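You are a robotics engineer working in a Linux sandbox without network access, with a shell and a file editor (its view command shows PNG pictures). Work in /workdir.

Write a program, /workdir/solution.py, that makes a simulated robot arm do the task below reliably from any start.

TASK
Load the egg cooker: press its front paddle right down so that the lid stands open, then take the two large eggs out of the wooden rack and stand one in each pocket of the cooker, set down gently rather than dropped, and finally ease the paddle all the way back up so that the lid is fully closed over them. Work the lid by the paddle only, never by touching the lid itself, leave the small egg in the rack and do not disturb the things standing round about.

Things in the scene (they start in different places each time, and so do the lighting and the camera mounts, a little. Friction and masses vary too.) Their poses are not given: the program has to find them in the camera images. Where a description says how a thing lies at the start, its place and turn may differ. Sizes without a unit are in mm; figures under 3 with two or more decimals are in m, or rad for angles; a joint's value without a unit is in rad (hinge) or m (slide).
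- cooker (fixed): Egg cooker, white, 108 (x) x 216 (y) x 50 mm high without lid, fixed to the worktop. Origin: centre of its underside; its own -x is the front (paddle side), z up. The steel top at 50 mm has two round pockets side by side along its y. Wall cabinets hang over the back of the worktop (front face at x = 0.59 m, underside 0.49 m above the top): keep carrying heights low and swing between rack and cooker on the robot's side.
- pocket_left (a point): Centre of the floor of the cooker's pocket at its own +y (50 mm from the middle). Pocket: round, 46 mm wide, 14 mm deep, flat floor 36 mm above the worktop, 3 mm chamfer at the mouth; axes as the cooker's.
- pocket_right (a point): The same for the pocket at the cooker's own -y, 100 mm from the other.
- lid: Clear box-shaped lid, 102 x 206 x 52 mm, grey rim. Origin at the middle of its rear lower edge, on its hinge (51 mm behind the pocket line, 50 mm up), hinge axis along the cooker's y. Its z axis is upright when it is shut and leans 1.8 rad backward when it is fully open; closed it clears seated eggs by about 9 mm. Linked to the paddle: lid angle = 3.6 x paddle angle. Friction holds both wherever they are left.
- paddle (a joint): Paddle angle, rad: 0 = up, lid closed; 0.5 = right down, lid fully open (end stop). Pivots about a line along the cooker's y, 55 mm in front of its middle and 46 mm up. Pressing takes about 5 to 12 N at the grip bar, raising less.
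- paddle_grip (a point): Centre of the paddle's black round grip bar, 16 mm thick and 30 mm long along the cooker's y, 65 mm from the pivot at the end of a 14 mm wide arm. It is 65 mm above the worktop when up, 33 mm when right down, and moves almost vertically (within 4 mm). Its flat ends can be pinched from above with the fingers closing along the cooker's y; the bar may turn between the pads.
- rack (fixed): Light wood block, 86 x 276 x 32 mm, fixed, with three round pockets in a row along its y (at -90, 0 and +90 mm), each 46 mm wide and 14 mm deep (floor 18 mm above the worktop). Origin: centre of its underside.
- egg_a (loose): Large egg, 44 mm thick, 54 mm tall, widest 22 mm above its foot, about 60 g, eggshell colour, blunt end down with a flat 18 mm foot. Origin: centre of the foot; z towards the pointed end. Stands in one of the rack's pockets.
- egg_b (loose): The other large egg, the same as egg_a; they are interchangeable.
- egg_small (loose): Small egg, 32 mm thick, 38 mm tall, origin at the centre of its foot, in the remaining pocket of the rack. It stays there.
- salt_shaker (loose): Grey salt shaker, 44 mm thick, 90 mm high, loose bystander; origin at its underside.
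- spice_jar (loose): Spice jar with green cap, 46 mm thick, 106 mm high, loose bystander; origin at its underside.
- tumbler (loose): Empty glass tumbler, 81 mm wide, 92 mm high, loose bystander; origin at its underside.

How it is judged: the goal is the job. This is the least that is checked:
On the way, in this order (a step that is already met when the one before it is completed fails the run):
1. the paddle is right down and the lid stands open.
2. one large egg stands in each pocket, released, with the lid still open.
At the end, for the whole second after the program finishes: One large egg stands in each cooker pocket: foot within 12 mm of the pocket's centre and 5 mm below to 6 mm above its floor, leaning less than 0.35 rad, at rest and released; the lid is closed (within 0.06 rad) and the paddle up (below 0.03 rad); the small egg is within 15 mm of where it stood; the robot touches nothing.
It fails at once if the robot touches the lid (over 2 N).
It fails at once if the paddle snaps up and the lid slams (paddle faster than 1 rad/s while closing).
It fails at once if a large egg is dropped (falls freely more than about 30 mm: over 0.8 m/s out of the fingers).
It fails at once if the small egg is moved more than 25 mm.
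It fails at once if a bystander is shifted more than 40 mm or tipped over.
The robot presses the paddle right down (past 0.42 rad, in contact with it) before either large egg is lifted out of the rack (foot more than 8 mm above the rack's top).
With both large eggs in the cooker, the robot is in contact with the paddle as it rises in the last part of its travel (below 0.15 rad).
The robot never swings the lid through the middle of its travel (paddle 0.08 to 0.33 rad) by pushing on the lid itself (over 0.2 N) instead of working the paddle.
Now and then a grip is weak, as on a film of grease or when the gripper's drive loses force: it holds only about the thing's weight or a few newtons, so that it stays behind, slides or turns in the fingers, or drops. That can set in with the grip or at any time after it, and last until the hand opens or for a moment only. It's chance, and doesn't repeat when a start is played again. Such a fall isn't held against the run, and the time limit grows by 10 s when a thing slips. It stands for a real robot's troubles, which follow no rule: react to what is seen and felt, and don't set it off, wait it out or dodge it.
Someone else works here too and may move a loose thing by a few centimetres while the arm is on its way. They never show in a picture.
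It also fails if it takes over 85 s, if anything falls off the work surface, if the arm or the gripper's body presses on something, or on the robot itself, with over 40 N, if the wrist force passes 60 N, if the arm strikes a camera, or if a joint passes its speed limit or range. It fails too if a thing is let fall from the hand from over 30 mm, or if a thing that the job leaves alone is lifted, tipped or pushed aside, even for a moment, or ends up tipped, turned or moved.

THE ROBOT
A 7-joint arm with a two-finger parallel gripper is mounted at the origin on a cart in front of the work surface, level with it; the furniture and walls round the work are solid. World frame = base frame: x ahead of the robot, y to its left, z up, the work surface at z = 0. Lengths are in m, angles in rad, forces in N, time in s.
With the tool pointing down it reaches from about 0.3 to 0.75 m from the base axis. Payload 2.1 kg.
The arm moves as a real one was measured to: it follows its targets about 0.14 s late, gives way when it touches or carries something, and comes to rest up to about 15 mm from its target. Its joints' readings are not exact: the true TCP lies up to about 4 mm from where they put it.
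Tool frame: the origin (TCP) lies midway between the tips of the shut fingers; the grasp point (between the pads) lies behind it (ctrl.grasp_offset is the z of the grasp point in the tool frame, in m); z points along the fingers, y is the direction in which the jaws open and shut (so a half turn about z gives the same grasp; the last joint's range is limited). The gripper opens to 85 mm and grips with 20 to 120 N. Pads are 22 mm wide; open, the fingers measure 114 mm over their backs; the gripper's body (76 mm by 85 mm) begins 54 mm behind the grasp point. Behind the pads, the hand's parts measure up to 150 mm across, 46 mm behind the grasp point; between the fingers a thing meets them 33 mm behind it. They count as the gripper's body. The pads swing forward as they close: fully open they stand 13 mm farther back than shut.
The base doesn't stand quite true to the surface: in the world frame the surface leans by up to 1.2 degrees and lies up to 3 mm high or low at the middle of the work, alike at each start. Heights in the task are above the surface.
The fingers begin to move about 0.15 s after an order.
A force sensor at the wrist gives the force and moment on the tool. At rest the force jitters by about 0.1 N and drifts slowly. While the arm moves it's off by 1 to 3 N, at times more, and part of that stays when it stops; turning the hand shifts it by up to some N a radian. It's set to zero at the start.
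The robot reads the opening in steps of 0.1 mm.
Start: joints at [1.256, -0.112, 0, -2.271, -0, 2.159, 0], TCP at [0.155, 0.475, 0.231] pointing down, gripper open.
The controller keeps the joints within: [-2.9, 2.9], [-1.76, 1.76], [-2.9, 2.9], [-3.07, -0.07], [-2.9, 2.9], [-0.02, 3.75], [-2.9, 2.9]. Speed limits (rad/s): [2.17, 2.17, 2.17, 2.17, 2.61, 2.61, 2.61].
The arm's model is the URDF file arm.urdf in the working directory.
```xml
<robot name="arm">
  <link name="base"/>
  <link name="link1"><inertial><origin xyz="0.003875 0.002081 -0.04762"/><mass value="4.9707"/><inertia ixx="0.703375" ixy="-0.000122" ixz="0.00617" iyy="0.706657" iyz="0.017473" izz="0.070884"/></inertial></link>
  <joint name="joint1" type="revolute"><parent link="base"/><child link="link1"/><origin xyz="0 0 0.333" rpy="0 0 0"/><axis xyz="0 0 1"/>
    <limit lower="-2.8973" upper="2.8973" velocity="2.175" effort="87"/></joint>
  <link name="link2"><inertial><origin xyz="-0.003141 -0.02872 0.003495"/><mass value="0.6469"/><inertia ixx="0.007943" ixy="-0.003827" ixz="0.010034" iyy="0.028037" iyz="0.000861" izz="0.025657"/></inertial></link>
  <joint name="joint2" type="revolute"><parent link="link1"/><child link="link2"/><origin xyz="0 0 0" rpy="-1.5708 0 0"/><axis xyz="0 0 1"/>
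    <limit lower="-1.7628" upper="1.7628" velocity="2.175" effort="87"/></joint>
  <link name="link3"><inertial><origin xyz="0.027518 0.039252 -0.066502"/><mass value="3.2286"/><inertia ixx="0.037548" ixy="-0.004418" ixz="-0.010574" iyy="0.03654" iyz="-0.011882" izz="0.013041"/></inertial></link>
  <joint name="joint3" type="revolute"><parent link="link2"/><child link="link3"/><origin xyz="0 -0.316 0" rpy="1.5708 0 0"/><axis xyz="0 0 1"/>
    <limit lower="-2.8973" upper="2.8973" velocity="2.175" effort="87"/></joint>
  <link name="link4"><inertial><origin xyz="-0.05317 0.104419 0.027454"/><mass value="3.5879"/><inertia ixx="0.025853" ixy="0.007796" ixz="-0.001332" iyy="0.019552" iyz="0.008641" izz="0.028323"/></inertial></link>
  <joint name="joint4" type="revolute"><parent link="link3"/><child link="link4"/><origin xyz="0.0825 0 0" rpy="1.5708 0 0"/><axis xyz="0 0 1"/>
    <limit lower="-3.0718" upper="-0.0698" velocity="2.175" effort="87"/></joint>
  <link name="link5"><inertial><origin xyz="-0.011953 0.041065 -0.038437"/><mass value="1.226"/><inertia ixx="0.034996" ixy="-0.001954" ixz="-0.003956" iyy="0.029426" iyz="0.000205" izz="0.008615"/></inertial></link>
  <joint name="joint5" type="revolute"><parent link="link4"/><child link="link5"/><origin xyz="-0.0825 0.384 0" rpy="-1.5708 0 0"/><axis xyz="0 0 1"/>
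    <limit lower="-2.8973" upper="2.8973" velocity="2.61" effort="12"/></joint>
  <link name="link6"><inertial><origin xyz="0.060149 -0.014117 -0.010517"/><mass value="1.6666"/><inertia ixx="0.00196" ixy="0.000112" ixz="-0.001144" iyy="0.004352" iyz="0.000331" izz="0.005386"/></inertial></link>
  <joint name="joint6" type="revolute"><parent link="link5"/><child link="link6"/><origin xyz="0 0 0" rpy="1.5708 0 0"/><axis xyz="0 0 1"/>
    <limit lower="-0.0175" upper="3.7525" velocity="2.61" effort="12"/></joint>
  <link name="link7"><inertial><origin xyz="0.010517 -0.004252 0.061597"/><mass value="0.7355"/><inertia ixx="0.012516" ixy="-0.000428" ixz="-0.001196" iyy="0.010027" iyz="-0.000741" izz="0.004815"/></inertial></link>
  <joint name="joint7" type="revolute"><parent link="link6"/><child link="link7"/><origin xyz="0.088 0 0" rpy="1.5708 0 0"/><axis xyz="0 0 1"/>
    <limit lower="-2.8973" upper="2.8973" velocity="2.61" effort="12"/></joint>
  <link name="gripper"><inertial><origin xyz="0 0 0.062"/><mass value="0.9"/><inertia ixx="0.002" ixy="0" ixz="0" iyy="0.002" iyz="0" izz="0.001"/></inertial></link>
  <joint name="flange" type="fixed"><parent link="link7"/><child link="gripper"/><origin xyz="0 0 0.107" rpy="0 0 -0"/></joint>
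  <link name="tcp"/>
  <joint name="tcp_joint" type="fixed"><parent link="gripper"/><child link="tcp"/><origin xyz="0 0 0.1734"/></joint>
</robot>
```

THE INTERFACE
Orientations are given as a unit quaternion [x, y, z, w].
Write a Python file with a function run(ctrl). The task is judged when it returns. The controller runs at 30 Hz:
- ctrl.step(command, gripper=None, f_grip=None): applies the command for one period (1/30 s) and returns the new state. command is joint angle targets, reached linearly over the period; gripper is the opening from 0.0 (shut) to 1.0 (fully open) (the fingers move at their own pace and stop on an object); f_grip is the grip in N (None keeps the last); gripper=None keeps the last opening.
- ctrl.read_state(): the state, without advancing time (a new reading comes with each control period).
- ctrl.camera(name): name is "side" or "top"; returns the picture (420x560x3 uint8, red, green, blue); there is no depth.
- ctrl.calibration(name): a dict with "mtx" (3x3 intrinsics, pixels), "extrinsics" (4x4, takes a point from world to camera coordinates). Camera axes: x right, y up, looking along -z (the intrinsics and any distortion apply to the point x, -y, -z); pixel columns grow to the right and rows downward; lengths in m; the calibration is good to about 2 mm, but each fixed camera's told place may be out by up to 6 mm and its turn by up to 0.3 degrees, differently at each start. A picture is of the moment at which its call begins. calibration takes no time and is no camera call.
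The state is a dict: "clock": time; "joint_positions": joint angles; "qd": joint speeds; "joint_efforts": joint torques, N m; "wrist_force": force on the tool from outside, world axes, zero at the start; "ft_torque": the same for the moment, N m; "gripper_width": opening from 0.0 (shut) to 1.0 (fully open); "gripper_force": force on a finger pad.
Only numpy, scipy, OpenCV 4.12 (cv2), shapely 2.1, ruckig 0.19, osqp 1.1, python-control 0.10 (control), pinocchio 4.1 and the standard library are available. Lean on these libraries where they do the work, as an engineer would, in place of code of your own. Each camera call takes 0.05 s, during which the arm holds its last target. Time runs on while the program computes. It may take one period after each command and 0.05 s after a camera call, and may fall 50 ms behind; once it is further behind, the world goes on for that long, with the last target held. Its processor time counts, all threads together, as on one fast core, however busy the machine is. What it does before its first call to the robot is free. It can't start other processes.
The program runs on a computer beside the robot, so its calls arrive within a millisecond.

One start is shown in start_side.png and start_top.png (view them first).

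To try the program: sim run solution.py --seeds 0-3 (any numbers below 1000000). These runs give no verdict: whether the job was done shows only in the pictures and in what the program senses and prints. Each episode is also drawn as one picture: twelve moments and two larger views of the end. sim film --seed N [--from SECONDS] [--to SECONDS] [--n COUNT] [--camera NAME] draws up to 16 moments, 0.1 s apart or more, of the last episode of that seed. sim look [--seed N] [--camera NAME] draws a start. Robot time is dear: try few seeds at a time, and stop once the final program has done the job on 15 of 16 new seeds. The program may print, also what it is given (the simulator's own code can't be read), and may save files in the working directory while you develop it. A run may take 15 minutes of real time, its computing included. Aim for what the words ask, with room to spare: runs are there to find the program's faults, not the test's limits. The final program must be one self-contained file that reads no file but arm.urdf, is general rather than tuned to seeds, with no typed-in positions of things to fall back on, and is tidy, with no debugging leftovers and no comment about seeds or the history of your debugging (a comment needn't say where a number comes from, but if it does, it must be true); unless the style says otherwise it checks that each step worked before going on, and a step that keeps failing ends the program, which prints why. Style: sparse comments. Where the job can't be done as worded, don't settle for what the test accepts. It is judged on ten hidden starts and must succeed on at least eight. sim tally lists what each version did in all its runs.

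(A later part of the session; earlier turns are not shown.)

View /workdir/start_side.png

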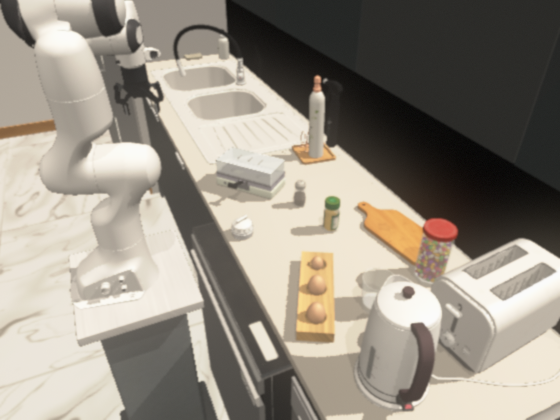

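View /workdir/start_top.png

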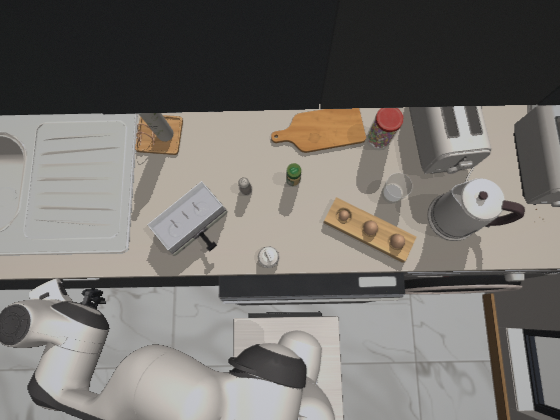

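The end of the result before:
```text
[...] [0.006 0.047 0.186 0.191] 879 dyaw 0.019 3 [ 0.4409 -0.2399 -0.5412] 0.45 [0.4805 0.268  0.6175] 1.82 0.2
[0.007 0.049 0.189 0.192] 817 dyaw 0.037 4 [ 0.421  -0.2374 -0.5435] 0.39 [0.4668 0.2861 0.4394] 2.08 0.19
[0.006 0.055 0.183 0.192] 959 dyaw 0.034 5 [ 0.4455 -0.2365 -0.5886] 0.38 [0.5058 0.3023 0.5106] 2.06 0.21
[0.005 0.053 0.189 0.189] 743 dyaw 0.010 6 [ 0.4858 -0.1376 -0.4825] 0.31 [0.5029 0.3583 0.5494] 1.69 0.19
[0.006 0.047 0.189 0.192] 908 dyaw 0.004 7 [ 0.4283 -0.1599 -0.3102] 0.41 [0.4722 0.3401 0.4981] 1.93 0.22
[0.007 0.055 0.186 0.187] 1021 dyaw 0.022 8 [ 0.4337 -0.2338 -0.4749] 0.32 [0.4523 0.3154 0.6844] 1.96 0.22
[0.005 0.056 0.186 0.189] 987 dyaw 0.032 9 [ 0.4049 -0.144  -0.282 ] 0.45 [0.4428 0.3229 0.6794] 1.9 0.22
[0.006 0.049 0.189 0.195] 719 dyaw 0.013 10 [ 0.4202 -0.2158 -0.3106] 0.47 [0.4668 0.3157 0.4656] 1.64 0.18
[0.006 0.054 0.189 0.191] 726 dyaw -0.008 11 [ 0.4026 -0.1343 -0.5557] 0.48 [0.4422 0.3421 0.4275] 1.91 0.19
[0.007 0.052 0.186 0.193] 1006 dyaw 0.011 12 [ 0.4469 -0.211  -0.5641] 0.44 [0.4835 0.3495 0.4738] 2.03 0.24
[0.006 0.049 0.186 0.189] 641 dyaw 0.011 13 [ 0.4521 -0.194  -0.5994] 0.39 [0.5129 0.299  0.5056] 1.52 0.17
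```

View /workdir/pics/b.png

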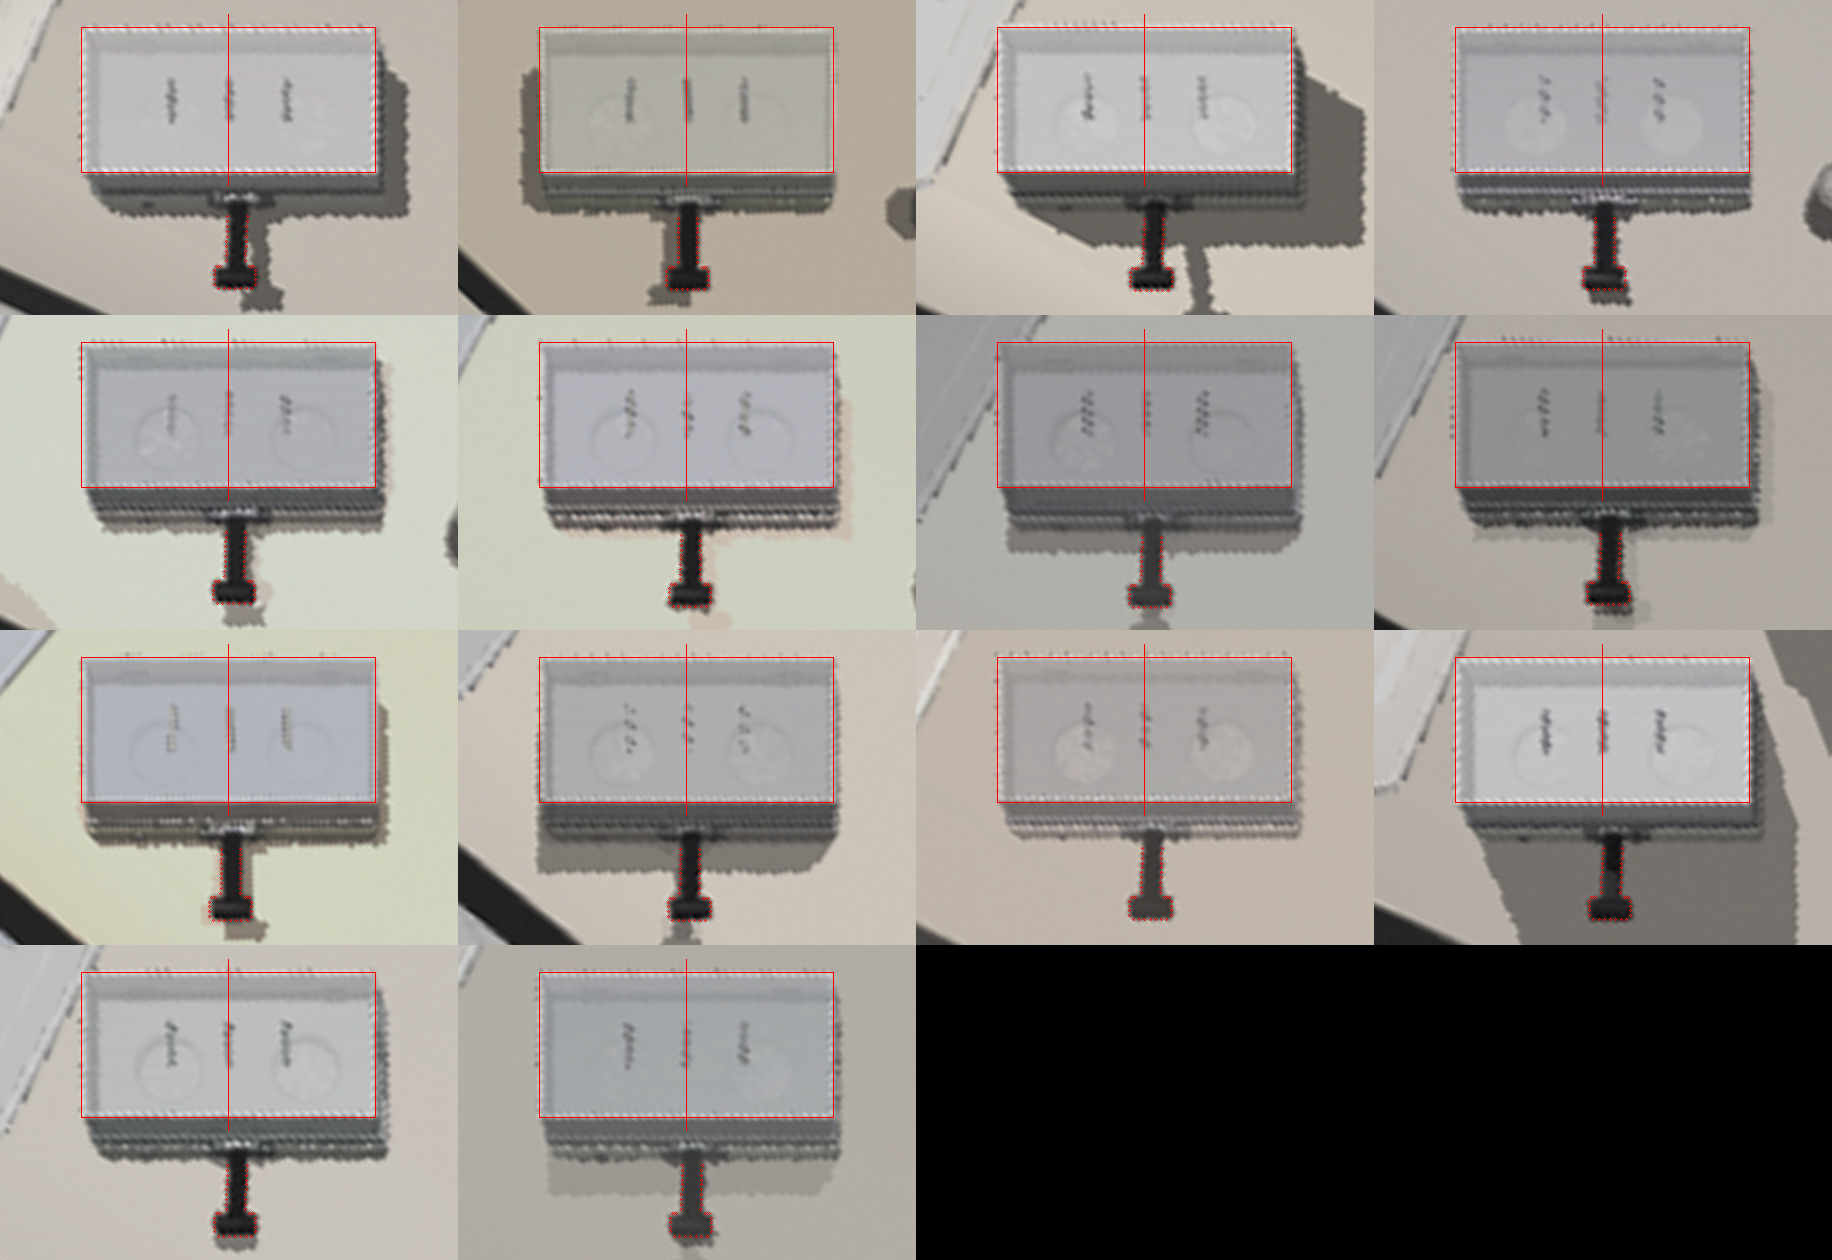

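```bash
cd /workdir; cat > exp_tail.py <<'E'
import pinocchio as pin, pickle
DT=1/30
class Arm:
    def __init__(s,ctrl):
        s.m=pin.buildModelFromUrdf('arm.urdf'); s.d=s.m.createData(); s.f=s.m.getFrameId('tcp')
        s.c=ctrl; s.s=ctrl.read_state(); s.q=s.s['joint_positions'].copy()
        T=s.fk(s.q); s.p=T.translation.copy(); s.yaw=np.arctan2(T.rotation[1,0],T.rotation[0,0]); s.log=[]; s.g=1; s.bias=np.zeros(7); s.ki=0; s.h=[s.q]*5
    def fk(s,q):
        pin.framesForwardKinematics(s.m,s.d,q); return s.d.oMf[s.f].copy()
    def step(s):
        R=rot_z(s.yaw)@np.diag([1,-1,-1]); q=s.q.copy()
        for _ in range(3):
            T=s.fk(q); J=pin.computeFrameJacobian(s.m,s.d,q,s.f,pin.LOCAL_WORLD_ALIGNED); k=[0,1,3,4,5,6]
            q[k]+=np.linalg.solve(J[:,k],np.r_[s.p-T.translation,pin.log3(R@T.rotation.T)])
        s.q=q; s.h.append(q); s.s=s.c.step(q+s.bias,s.g,20); T=s.fk(s.s['joint_positions'])
        s.bias=s.bias+s.ki*DT*(s.h[-5]-s.s['joint_positions'])
        s.log.append(dict(s.s,ref=s.p.copy(),p=T.translation.copy(),qr=q,bias=s.bias,rot=pin.log3(R@T.rotation.T)))
    def move(s,p,T,yaw=None):
        p0,y0=s.p.copy(),s.yaw; yaw=y0 if yaw is None else yaw
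        for u in np.linspace(0,1,int(T/DT)+1)[1:]:
            u=u**3*(10-15*u+6*u*u); s.p=p0+u*(p-p0); s.yaw=y0+u*(yaw-y0); s.step()
    def wait(s,T):
        for _ in range(int(T/DT)): s.step()
    def ramp(s,v,T,lim=8):
        f0=s.s['wrist_force']
        for _ in range(int(T/DT)):
            s.p=s.p+np.array(v)*DT; s.step()
            if np.linalg.norm(s.s['wrist_force']-f0)>lim: break
def run(ctrl):
    a=Arm(ctrl); v=View(ctrl.camera('top'),ctrl.calibration('top')); c,_=find_cooker(v); r,_=find_rack(v); I=[]
    snap=lambda:I.append({n:(ctrl.camera(n),ctrl.calibration(n)) for n in('side','top')})
    a.g=0
    a.move(place(c,bar_centre(0)+.1*UP),2,c[2]); a.wait(1.5)
    a.ramp([0,0,-.02],2); a.wait(1); a.ki=3; a.wait(2); snap()
    a.ramp([0,-.02,0],1); a.wait(1); a.ramp([0,.02,0],1); a.wait(1)
    a.ramp([0,0,-.02],5.5,20); a.ki=0; a.wait(.5); snap(); a.move(a.p+.13*UP,1.5); a.ki=3
    a.move(place(r,[-.03,.045,.15]),2,r[2]); a.move(place(r,[-.033,.045,.06]),1); a.wait(1); snap()
    a.ramp([0,0,-.02],3,6); a.ki=0; a.wait(.5); a.move(a.p+.1*UP,1); a.ki=3; a.g=1; a.wait(1.5)
    pickle.dump((a.log,I,c,r),open('data/exp.pkl','wb'))
E
cat vis.py exp_tail.py > exp.py; time sim run exp.py --seeds 0; python -c "import matplotlib; print('mpl')"
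cat > plot.py <<'E'
import numpy as np, cv2
def plot(t,rows,name,marks=(),W=1800,H=230):
    out=[]
    cols=[(0,0,220),(0,150,0),(220,0,0),(0,160,200),(200,0,200),(160,160,0),(0,0,0)]
    X=lambda v:(50+(np.asarray(v)-t[0])/(t[-1]-t[0])*(W-60))
    for title,y,*lim in rows:
        y=np.array(y).reshape(len(t),-1); lo,hi=lim[0] if lim else (y.min(),y.max()+1e-9)
        im=np.full((H,W,3),255,np.uint8); Y=lambda v:H-15-(np.clip(v,lo,hi)-lo)/(hi-lo)*(H-30)
        st=10**np.floor(np.log10((hi-lo)/2)); st*=1 if (hi-lo)/st<10 else 2
        for g in np.arange(np.ceil(lo/st)*st,hi+1e-9,st):
            cv2.line(im,(50,int(Y(g))),(W,int(Y(g))),(215,)*3); cv2.putText(im,'%.4g'%round(g,6),(2,int(Y(g))+4),0,.4,(0,0,0))
        for g in np.arange(np.ceil(t[0]),t[-1],1 if t[-1]-t[0]<45 else 2):
            cv2.line(im,(int(X(g)),0),(int(X(g)),H),(225,)*3); cv2.putText(im,'%d'%g,(int(X(g)),H-2),0,.4,(0,0,0))
        for k in range(y.shape[1]): cv2.polylines(im,[np.c_[X(t),Y(y[:,k])].astype(np.int32)],False,cols[k],1,cv2.LINE_AA)
        cv2.putText(im,title,(55,12),0,.5,(0,0,0)); out.append(im)
    cv2.imwrite(name,np.vstack(out))
E
cat > pe.py <<'E'
import pickle; from plot import *
L,I,c,r=pickle.load(open('data/exp.pkl','rb')); g=lambda k:np.array([l[k] for l in L]); t=g('clock')
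ref=g('ref'); dl=np.vstack([ref[:1]]*4+[ref[:-4]])
plot(t,[('z',np.c_[ref[:,2],g('p')[:,2]]*1e3),('p-delayed ref',(g('p')-dl)*1e3,(-15,15)),('F',g('wrist_force')),('rot',g('rot')),('bias',g('bias')),('qerr',g('qr')+g('bias')-g('joint_positions'),(-.04,.04)),('w',g('gripper_width'))],'pics/p.png')
cv2.imwrite('pics/a.png',np.vstack([np.hstack([i[n][0] for i in I]) for n in('side','top')])[...,::-1])
E
python pe.py
```

View /workdir/pics/p.png

View /workdir/pics/a.png

```text
seed 0: ran (29.56 s, 0.24 s of it while the program computed)
  peaks (forces smoothed over 0.04 s; joint_speed as a share of its limit): {'wrist_N': 22.91, 'joint_speed': 0.42}
  printed:
    912 dyaw -0.005 [0.006 0.054 0.187 0.189] 
seed 0 drawn, picture: /workdir/pics/film_15_0.png
1 run
mpl

real	0m36.050s
user	0m0.023s
sys	0m0.011s
```

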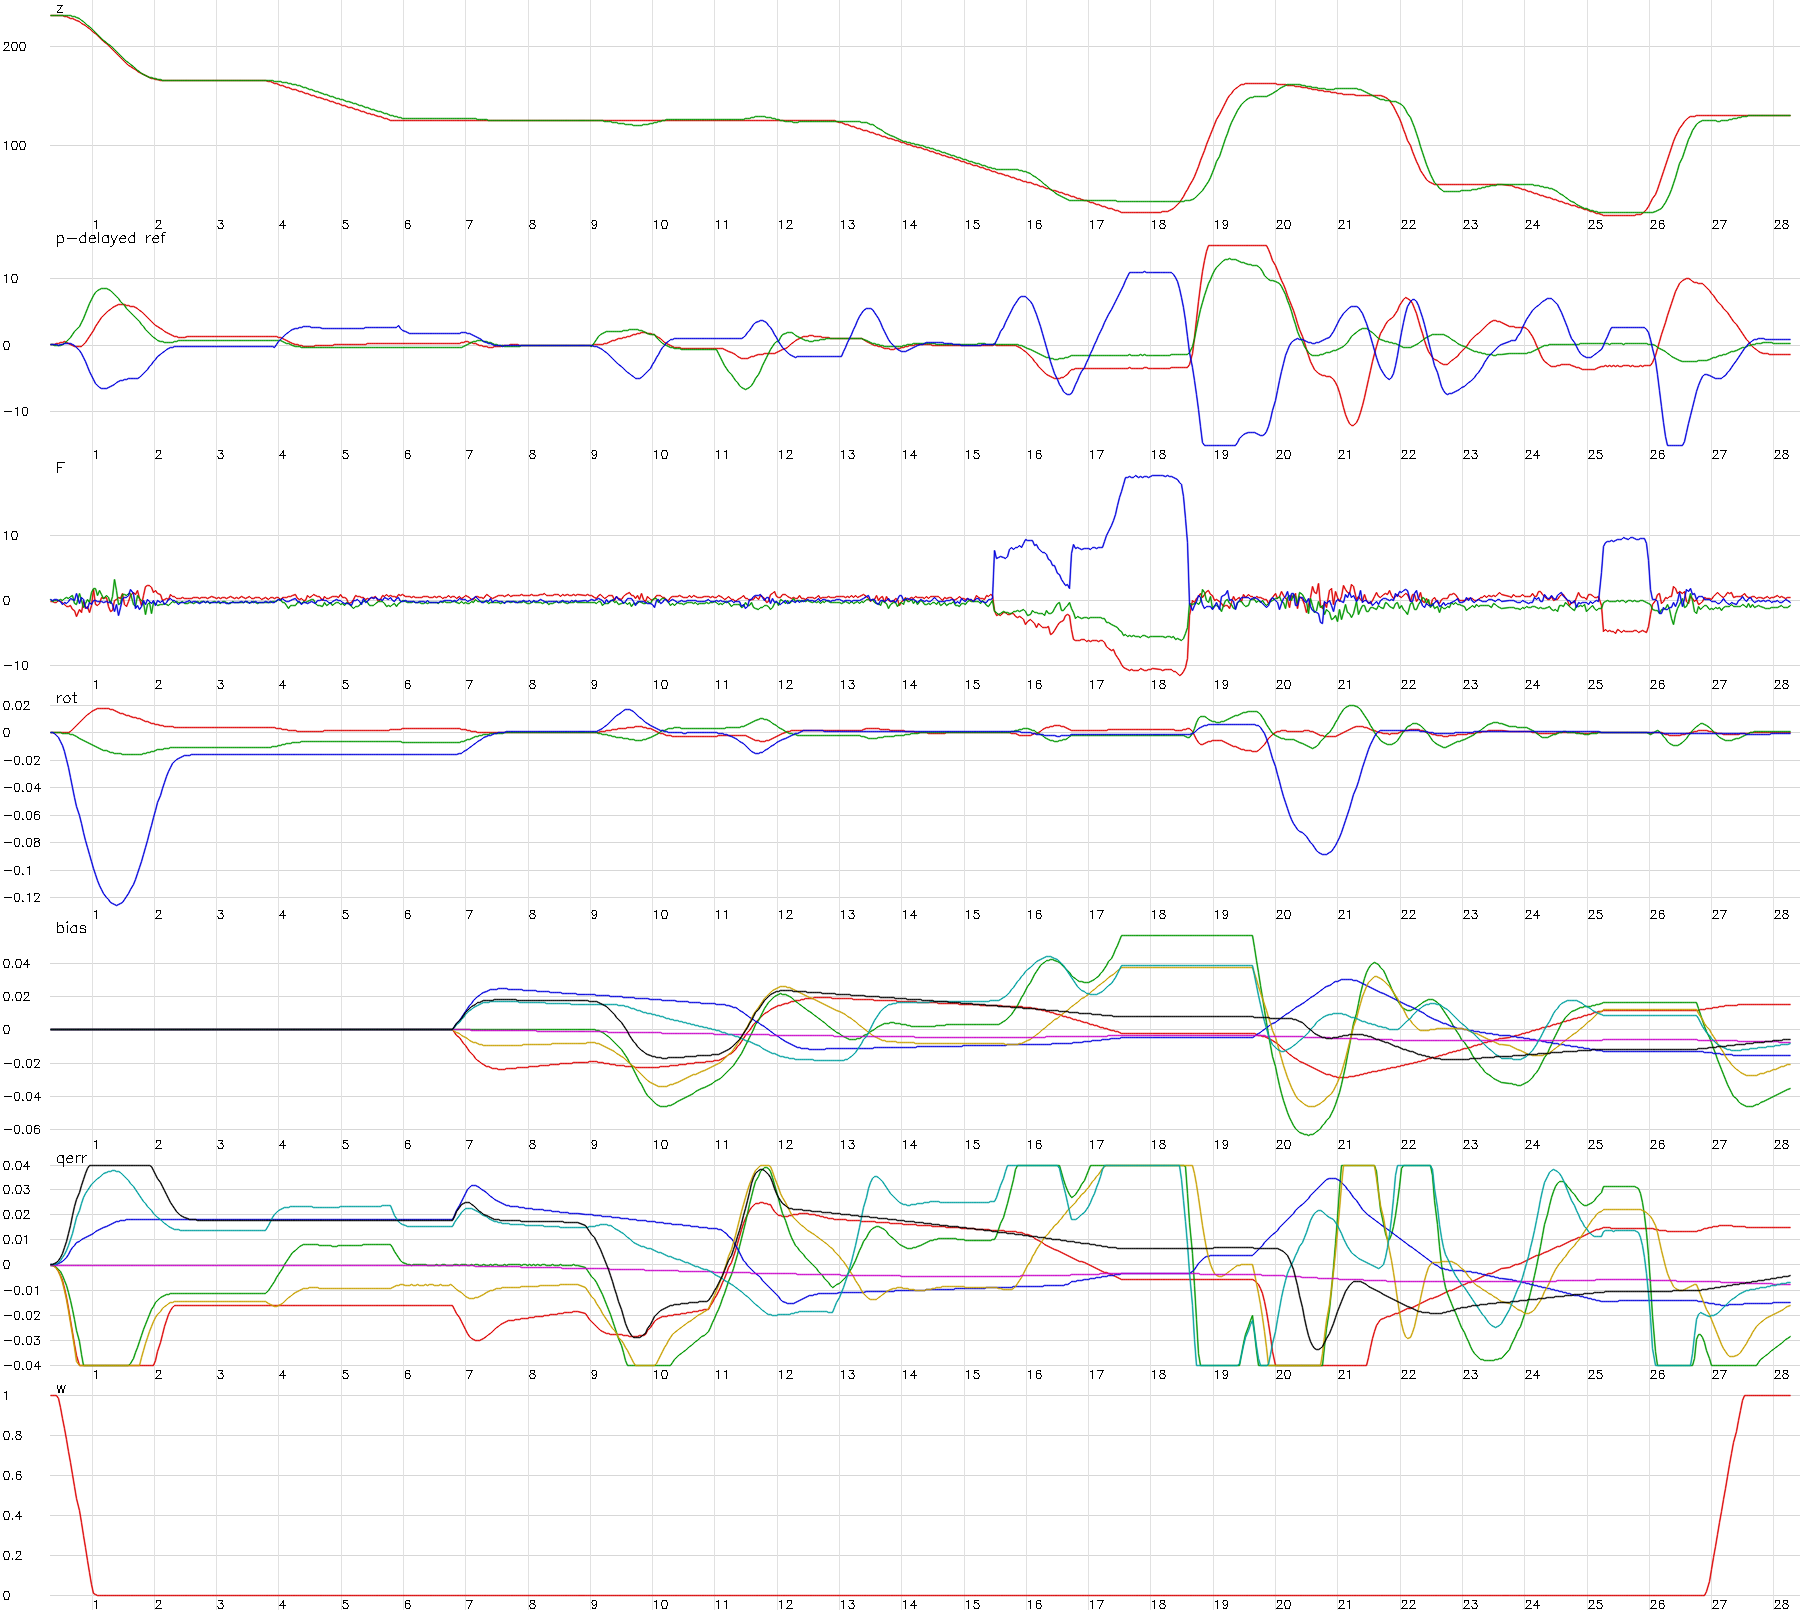

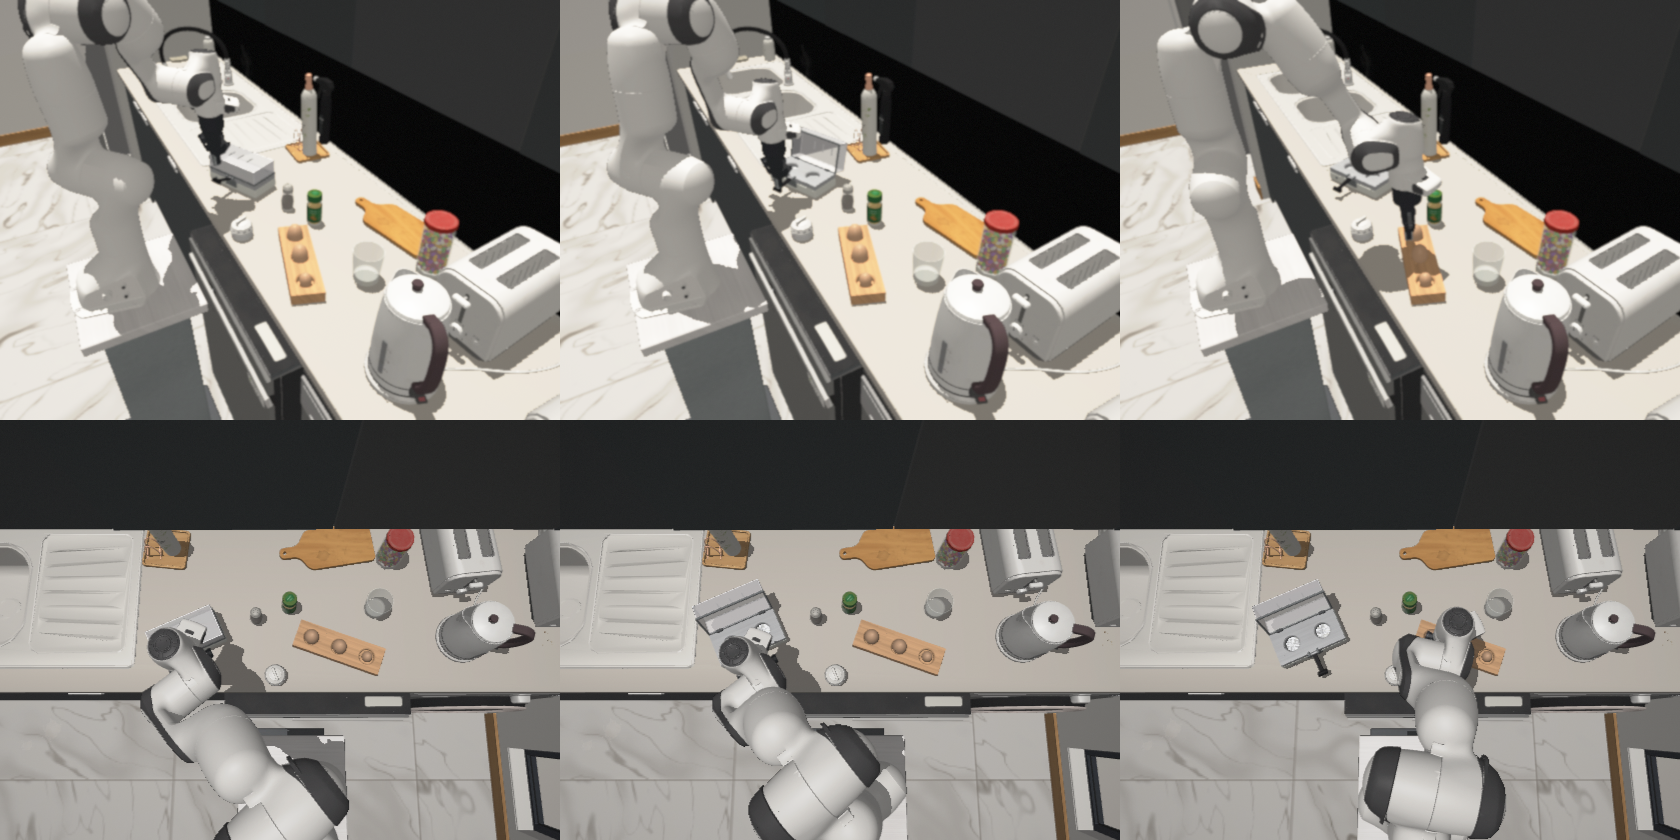

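```bash
cd /workdir; cat > ident.py <<'E'
import pickle,numpy as np,pinocchio as pin,sys
np.set_printoptions(precision=4,suppress=True,linewidth=170)
L,I,c,r=pickle.load(open('data/exp.pkl','rb')); g=lambda k:np.array([l[k] for l in L]); t=g('clock')
q=g('joint_positions');qd=g('qd');u=g('qr')+g('bias');F=g('wrist_force');tau=g('joint_efforts')
m=pin.buildModelFromUrdf('arm.urdf');d=m.createData();f=m.getFrameId('tcp')
v=np.gradient(q,t,axis=0);a=np.gradient(v,t,axis=0)
F=np.where(np.linalg.norm(F,axis=1,keepdims=True)>5,F,0)
G=np.array([pin.computeGeneralizedGravity(m,d,x).copy() for x in q])
T=np.array([pin.rnea(m,d,q[i],v[i],a[i]).copy() for i in range(len(t))])-G
E=np.array([-pin.computeFrameJacobian(m,d,q[i],f,pin.LOCAL_WORLD_ALIGNED)[:3].T@F[i] for i in range(len(t))])
for j in (0,1,3,5,6):
  R=[]
  for dl in np.arange(0,.15,.0167):
    e=np.interp(t-dl,t,u[:,j])-q[:,j]; k=abs(v[:,j])>.012
    A=np.c_[v[:,j],np.sign(v[:,j]),np.ones(len(t)),T[:,j]+E[:,j],a[:,j]]
    x=np.linalg.lstsq(A[k],e[k])[0]; R.append((np.std(A[k]@x-e[k]),dl,x))
  for x in sorted(R,key=lambda r:r[0])[:2]+R[:1]: print(j,'%.5f %.3f'%x[:2],x[2])
  R=[]
  for dl in np.arange(0,.15,.0083):
    e=np.interp(t-dl,t,u[:,j])-q[:,j];A=np.c_[e,qd[:,j],np.ones(len(t))];y=tau[:,j]-G[:,j];x=np.linalg.lstsq(A,y)[0];R.append((np.std(A@x-y),np.std(y),dl,x))
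  print('   tau',min(R,key=lambda r:r[0]))
print(np.diag(pin.crba(m,d,q[300])))
for a_,b_ in((15.3,15.7),(16.5,16.9),(25.05,25.35)):
  for i in np.where((t>a_)&(t<b_))[0]: print('%.2f'%t[i],L[i]['p'],L[i]['wrist_force'],L[i]['ft_torque'])
i=np.searchsorted(t,18);print(L[i]['p'],L[i]['wrist_force'],L[i]['ft_torque']); print(np.std(q[85:100],0), np.std(g('ft_torque')[85:100],0),np.std(g('ft_torque')[410:440],0))
print(g('gripper_width')[:26])
import cv2
cv2.imwrite('pics/a.png',np.hstack([cv2.resize(I[2]['top'][0][140:280,120:260],None,fx=5,fy=5,interpolation=2),cv2.resize(I[1]['side'][0][90:230,170:310],None,fx=5,fy=5,interpolation=2),cv2.resize(I[2]['side'][0][150:290,250:340],None,fx=5,fy=5,interpolation=2)])[...,::-1])
E
python ident.py
```

View /workdir/pics/a.png

```text
0 0.00473 0.000 [ 0.136   0.0175 -0.0021  0.0018  0.0065]
0 0.00476 0.017 [ 0.12    0.0173 -0.0021  0.0018  0.0045]
0 0.00473 0.000 [ 0.136   0.0175 -0.0021  0.0018  0.0065]
   tau (np.float64(0.30833931011332044), np.float64(0.8980485569336417), np.float64(0.0), array([57.0512, -8.135 , -0.209 ]))
1 0.00961 0.017 [ 0.1533  0.0226 -0.0151  0.0101  0.0049]
1 0.00963 0.000 [ 0.1632  0.0233 -0.0153  0.01    0.0076]
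1 0.00963 0.000 [ 0.1632  0.0233 -0.0153  0.01    0.0076]
   tau (np.float64(0.48079677409035687), np.float64(1.8060934558009631), np.float64(0.0), array([54.4827, -7.875 , -0.1119]))
3 0.01284 0.117 [ 0.1192  0.0068 -0.0045 -0.0007  0.0073]
3 0.01285 0.134 [ 0.1034  0.0067 -0.0044  0.0002  0.0055]
3 0.01316 0.000 [ 0.2211  0.0071 -0.0057 -0.0069  0.0235]
   tau (np.float64(0.679565599318244), np.float64(1.0198949767993404), np.float64(0.1162), array([37.5783, -0.7483,  0.2084]))
5 0.00623 0.083 [ 0.0624  0.0144 -0.0001  0.0315  0.005 ]
5 0.00624 0.067 [ 0.078   0.0146 -0.0002  0.0303  0.0062]
5 0.00658 0.000 [ 0.1345  0.0158 -0.0007  0.0242  0.013 ]
   tau (np.float64(0.16689664691799602), np.float64(0.4917510794275303), np.float64(0.1079), array([25.9852, -1.065 ,  0.0854]))
6 0.00395 0.134 [ 0.0013  0.0162  0.0054 -0.7572 -0.0035]
6 0.00402 0.117 [ 0.0183  0.0162  0.0055 -0.7387 -0.0027]
6 0.00458 0.000 [ 0.1349  0.0161  0.0058 -0.558   0.0074]
   tau (np.float64(0.092990036284152), np.float64(0.32805273235727933), np.float64(0.0498), array([22.3482, -1.8244, -0.0674]))
[0.9389 1.4061 0.8839 1.1036 0.0273 0.0664 0.0059]
15.32 [0.3437 0.2725 0.079 ] [ 0.1464 -0.3036 -0.3444] [ 0.0103  0.0424 -0.0033]
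15.36 [0.3437 0.2725 0.0784] [ 0.7592 -0.7815 -0.2793] [ 0.0046  0.0421 -0.0045]
15.39 [0.3437 0.2725 0.0777] [ 0.6862 -0.9585  0.1902] [ 0.006   0.0472 -0.0067]
15.43 [0.3437 0.2725 0.077 ] [ 0.9501 -0.3689  0.2254] [ 0.0111  0.049  -0.0067]
15.46 [0.3437 0.2725 0.0764] [0.7818 0.0804 0.4238] [ 0.0015  0.0449 -0.0071]
15.49 [0.3438 0.2726 0.0758] [-1.4435 -1.615   7.8223] [-0.3255  0.5433  0.0015]
15.53 [0.3437 0.2725 0.0757] [-2.3041 -1.8617  6.5505] [-0.3716  0.7783 -0.0023]
15.56 [0.3437 0.2725 0.0757] [-2.1664 -2.158   6.7366] [-0.3773  0.7644 -0.0046]
15.59 [0.3437 0.2725 0.0757] [-2.2145 -1.9549  6.861 ] [-0.3868  0.7522 -0.0023]
15.62 [0.3437 0.2725 0.0757] [-1.7641 -1.6161  6.6277] [-0.3842  0.7571 -0.0016]
15.66 [0.3437 0.2725 0.0757] [-1.8027 -1.8194  6.4915] [-0.3786  0.7535 -0.0078]
15.69 [0.3437 0.2725 0.0756] [-2.0451 -1.8828  6.8503] [-0.3852  0.7631 -0.0037]
16.52 [0.3387 0.2703 0.0491] [-3.3781 -0.225   4.0734] [-0.1154  1.1409 -0.0132]
16.56 [0.3388 0.2704 0.0479] [-3.2731 -1.5102  3.3135] [-0.2391  1.0264 -0.0097]
16.59 [0.3389 0.2704 0.0468] [-2.9904 -1.5679  2.743 ] [-0.2697  0.9262 -0.0007]
16.62 [0.3391 0.2705 0.0458] [-2.2222 -0.9755  2.3192] [-0.2135  0.8313 -0.0062]
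16.66 [0.3394 0.2706 0.0449] [-2.1488 -0.797   2.5151] [-0.1711  0.721  -0.0001]
16.69 [0.3397 0.2707 0.0443] [-2.3162 -0.3206  1.9482] [-0.1353  0.6277 -0.005 ]
16.73 [0.3401 0.2708 0.0438] [-4.4115 -1.1352  7.2691] [-0.3827  1.5116 -0.0088]
16.76 [0.3401 0.2708 0.0436] [-5.9602 -1.844   8.7193] [-0.5338  1.8052  0.013 ]
16.79 [0.3402 0.2708 0.0437] [-6.2016 -2.6804  8.0079] [-0.5483  1.9182 -0.0104]
16.82 [0.3402 0.2708 0.0437] [-6.0871 -2.3746  8.2178] [-0.6002  1.9216  0.003 ]
16.86 [0.3402 0.2708 0.0437] [-6.1363 -2.5943  7.9915] [-0.6301  1.9685 -0.0024]
16.89 [0.3402 0.2708 0.0437] [-5.987  -2.7153  7.8816] [-0.6183  1.9926 -0.0039]
25.06 [ 0.4015 -0.0929  0.0342] [ 0.9362 -1.1078 -0.1368] [ 0.0403  0.0563 -0.0125]
25.09 [ 0.4015 -0.0929  0.0337] [ 0.765  -0.7296 -0.4782] [ 0.0516  0.0669 -0.0167]
25.12 [ 0.4015 -0.0929  0.0332] [ 0.4288 -1.2098 -0.178 ] [ 0.0456  0.0714 -0.0149]
25.16 [ 0.4016 -0.0929  0.0327] [ 0.5374 -1.5025  0.1048] [ 0.0561  0.0709 -0.0076]
25.19 [ 0.4018 -0.0929  0.0324] [ 0.6088 -1.2525 -0.1226] [ 0.0422  0.075  -0.0013]
25.23 [ 0.402  -0.0929  0.032 ] [-0.7078 -1.1318  4.3672] [ 0.1632  0.6157 -0.0059]
25.26 [ 0.402  -0.0929  0.0319] [-4.6829 -0.222   8.3267] [0.3385 1.6248 0.0025]
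25.29 [ 0.4021 -0.0929  0.032 ] [-4.4767 -0.1392  9.0357] [ 0.3394  1.5678 -0.0049]
25.32 [ 0.402  -0.0929  0.0319] [-4.7417  0.0236  9.1688] [ 0.3325  1.5853 -0.0056]
[0.3403 0.2709 0.0433] [-10.5001  -5.4992  19.39  ] [-1.4377  3.2385  0.0059]
[0. 0. 0. 0. 0. 0. 0.] [0.003  0.0044 0.0025] [0.005  0.0039 0.0035]
[1.0004 1.0004 1.0004 1.0004 0.9838 0.9354 0.8843 0.8304 0.7765 0.7199 0.6632 0.6038 0.5444 0.485  0.4228 0.362  0.2998 0.2363 0.1741 0.1133 0.0539 0.0083 0.0014 0.
 0.     0.    ]
```

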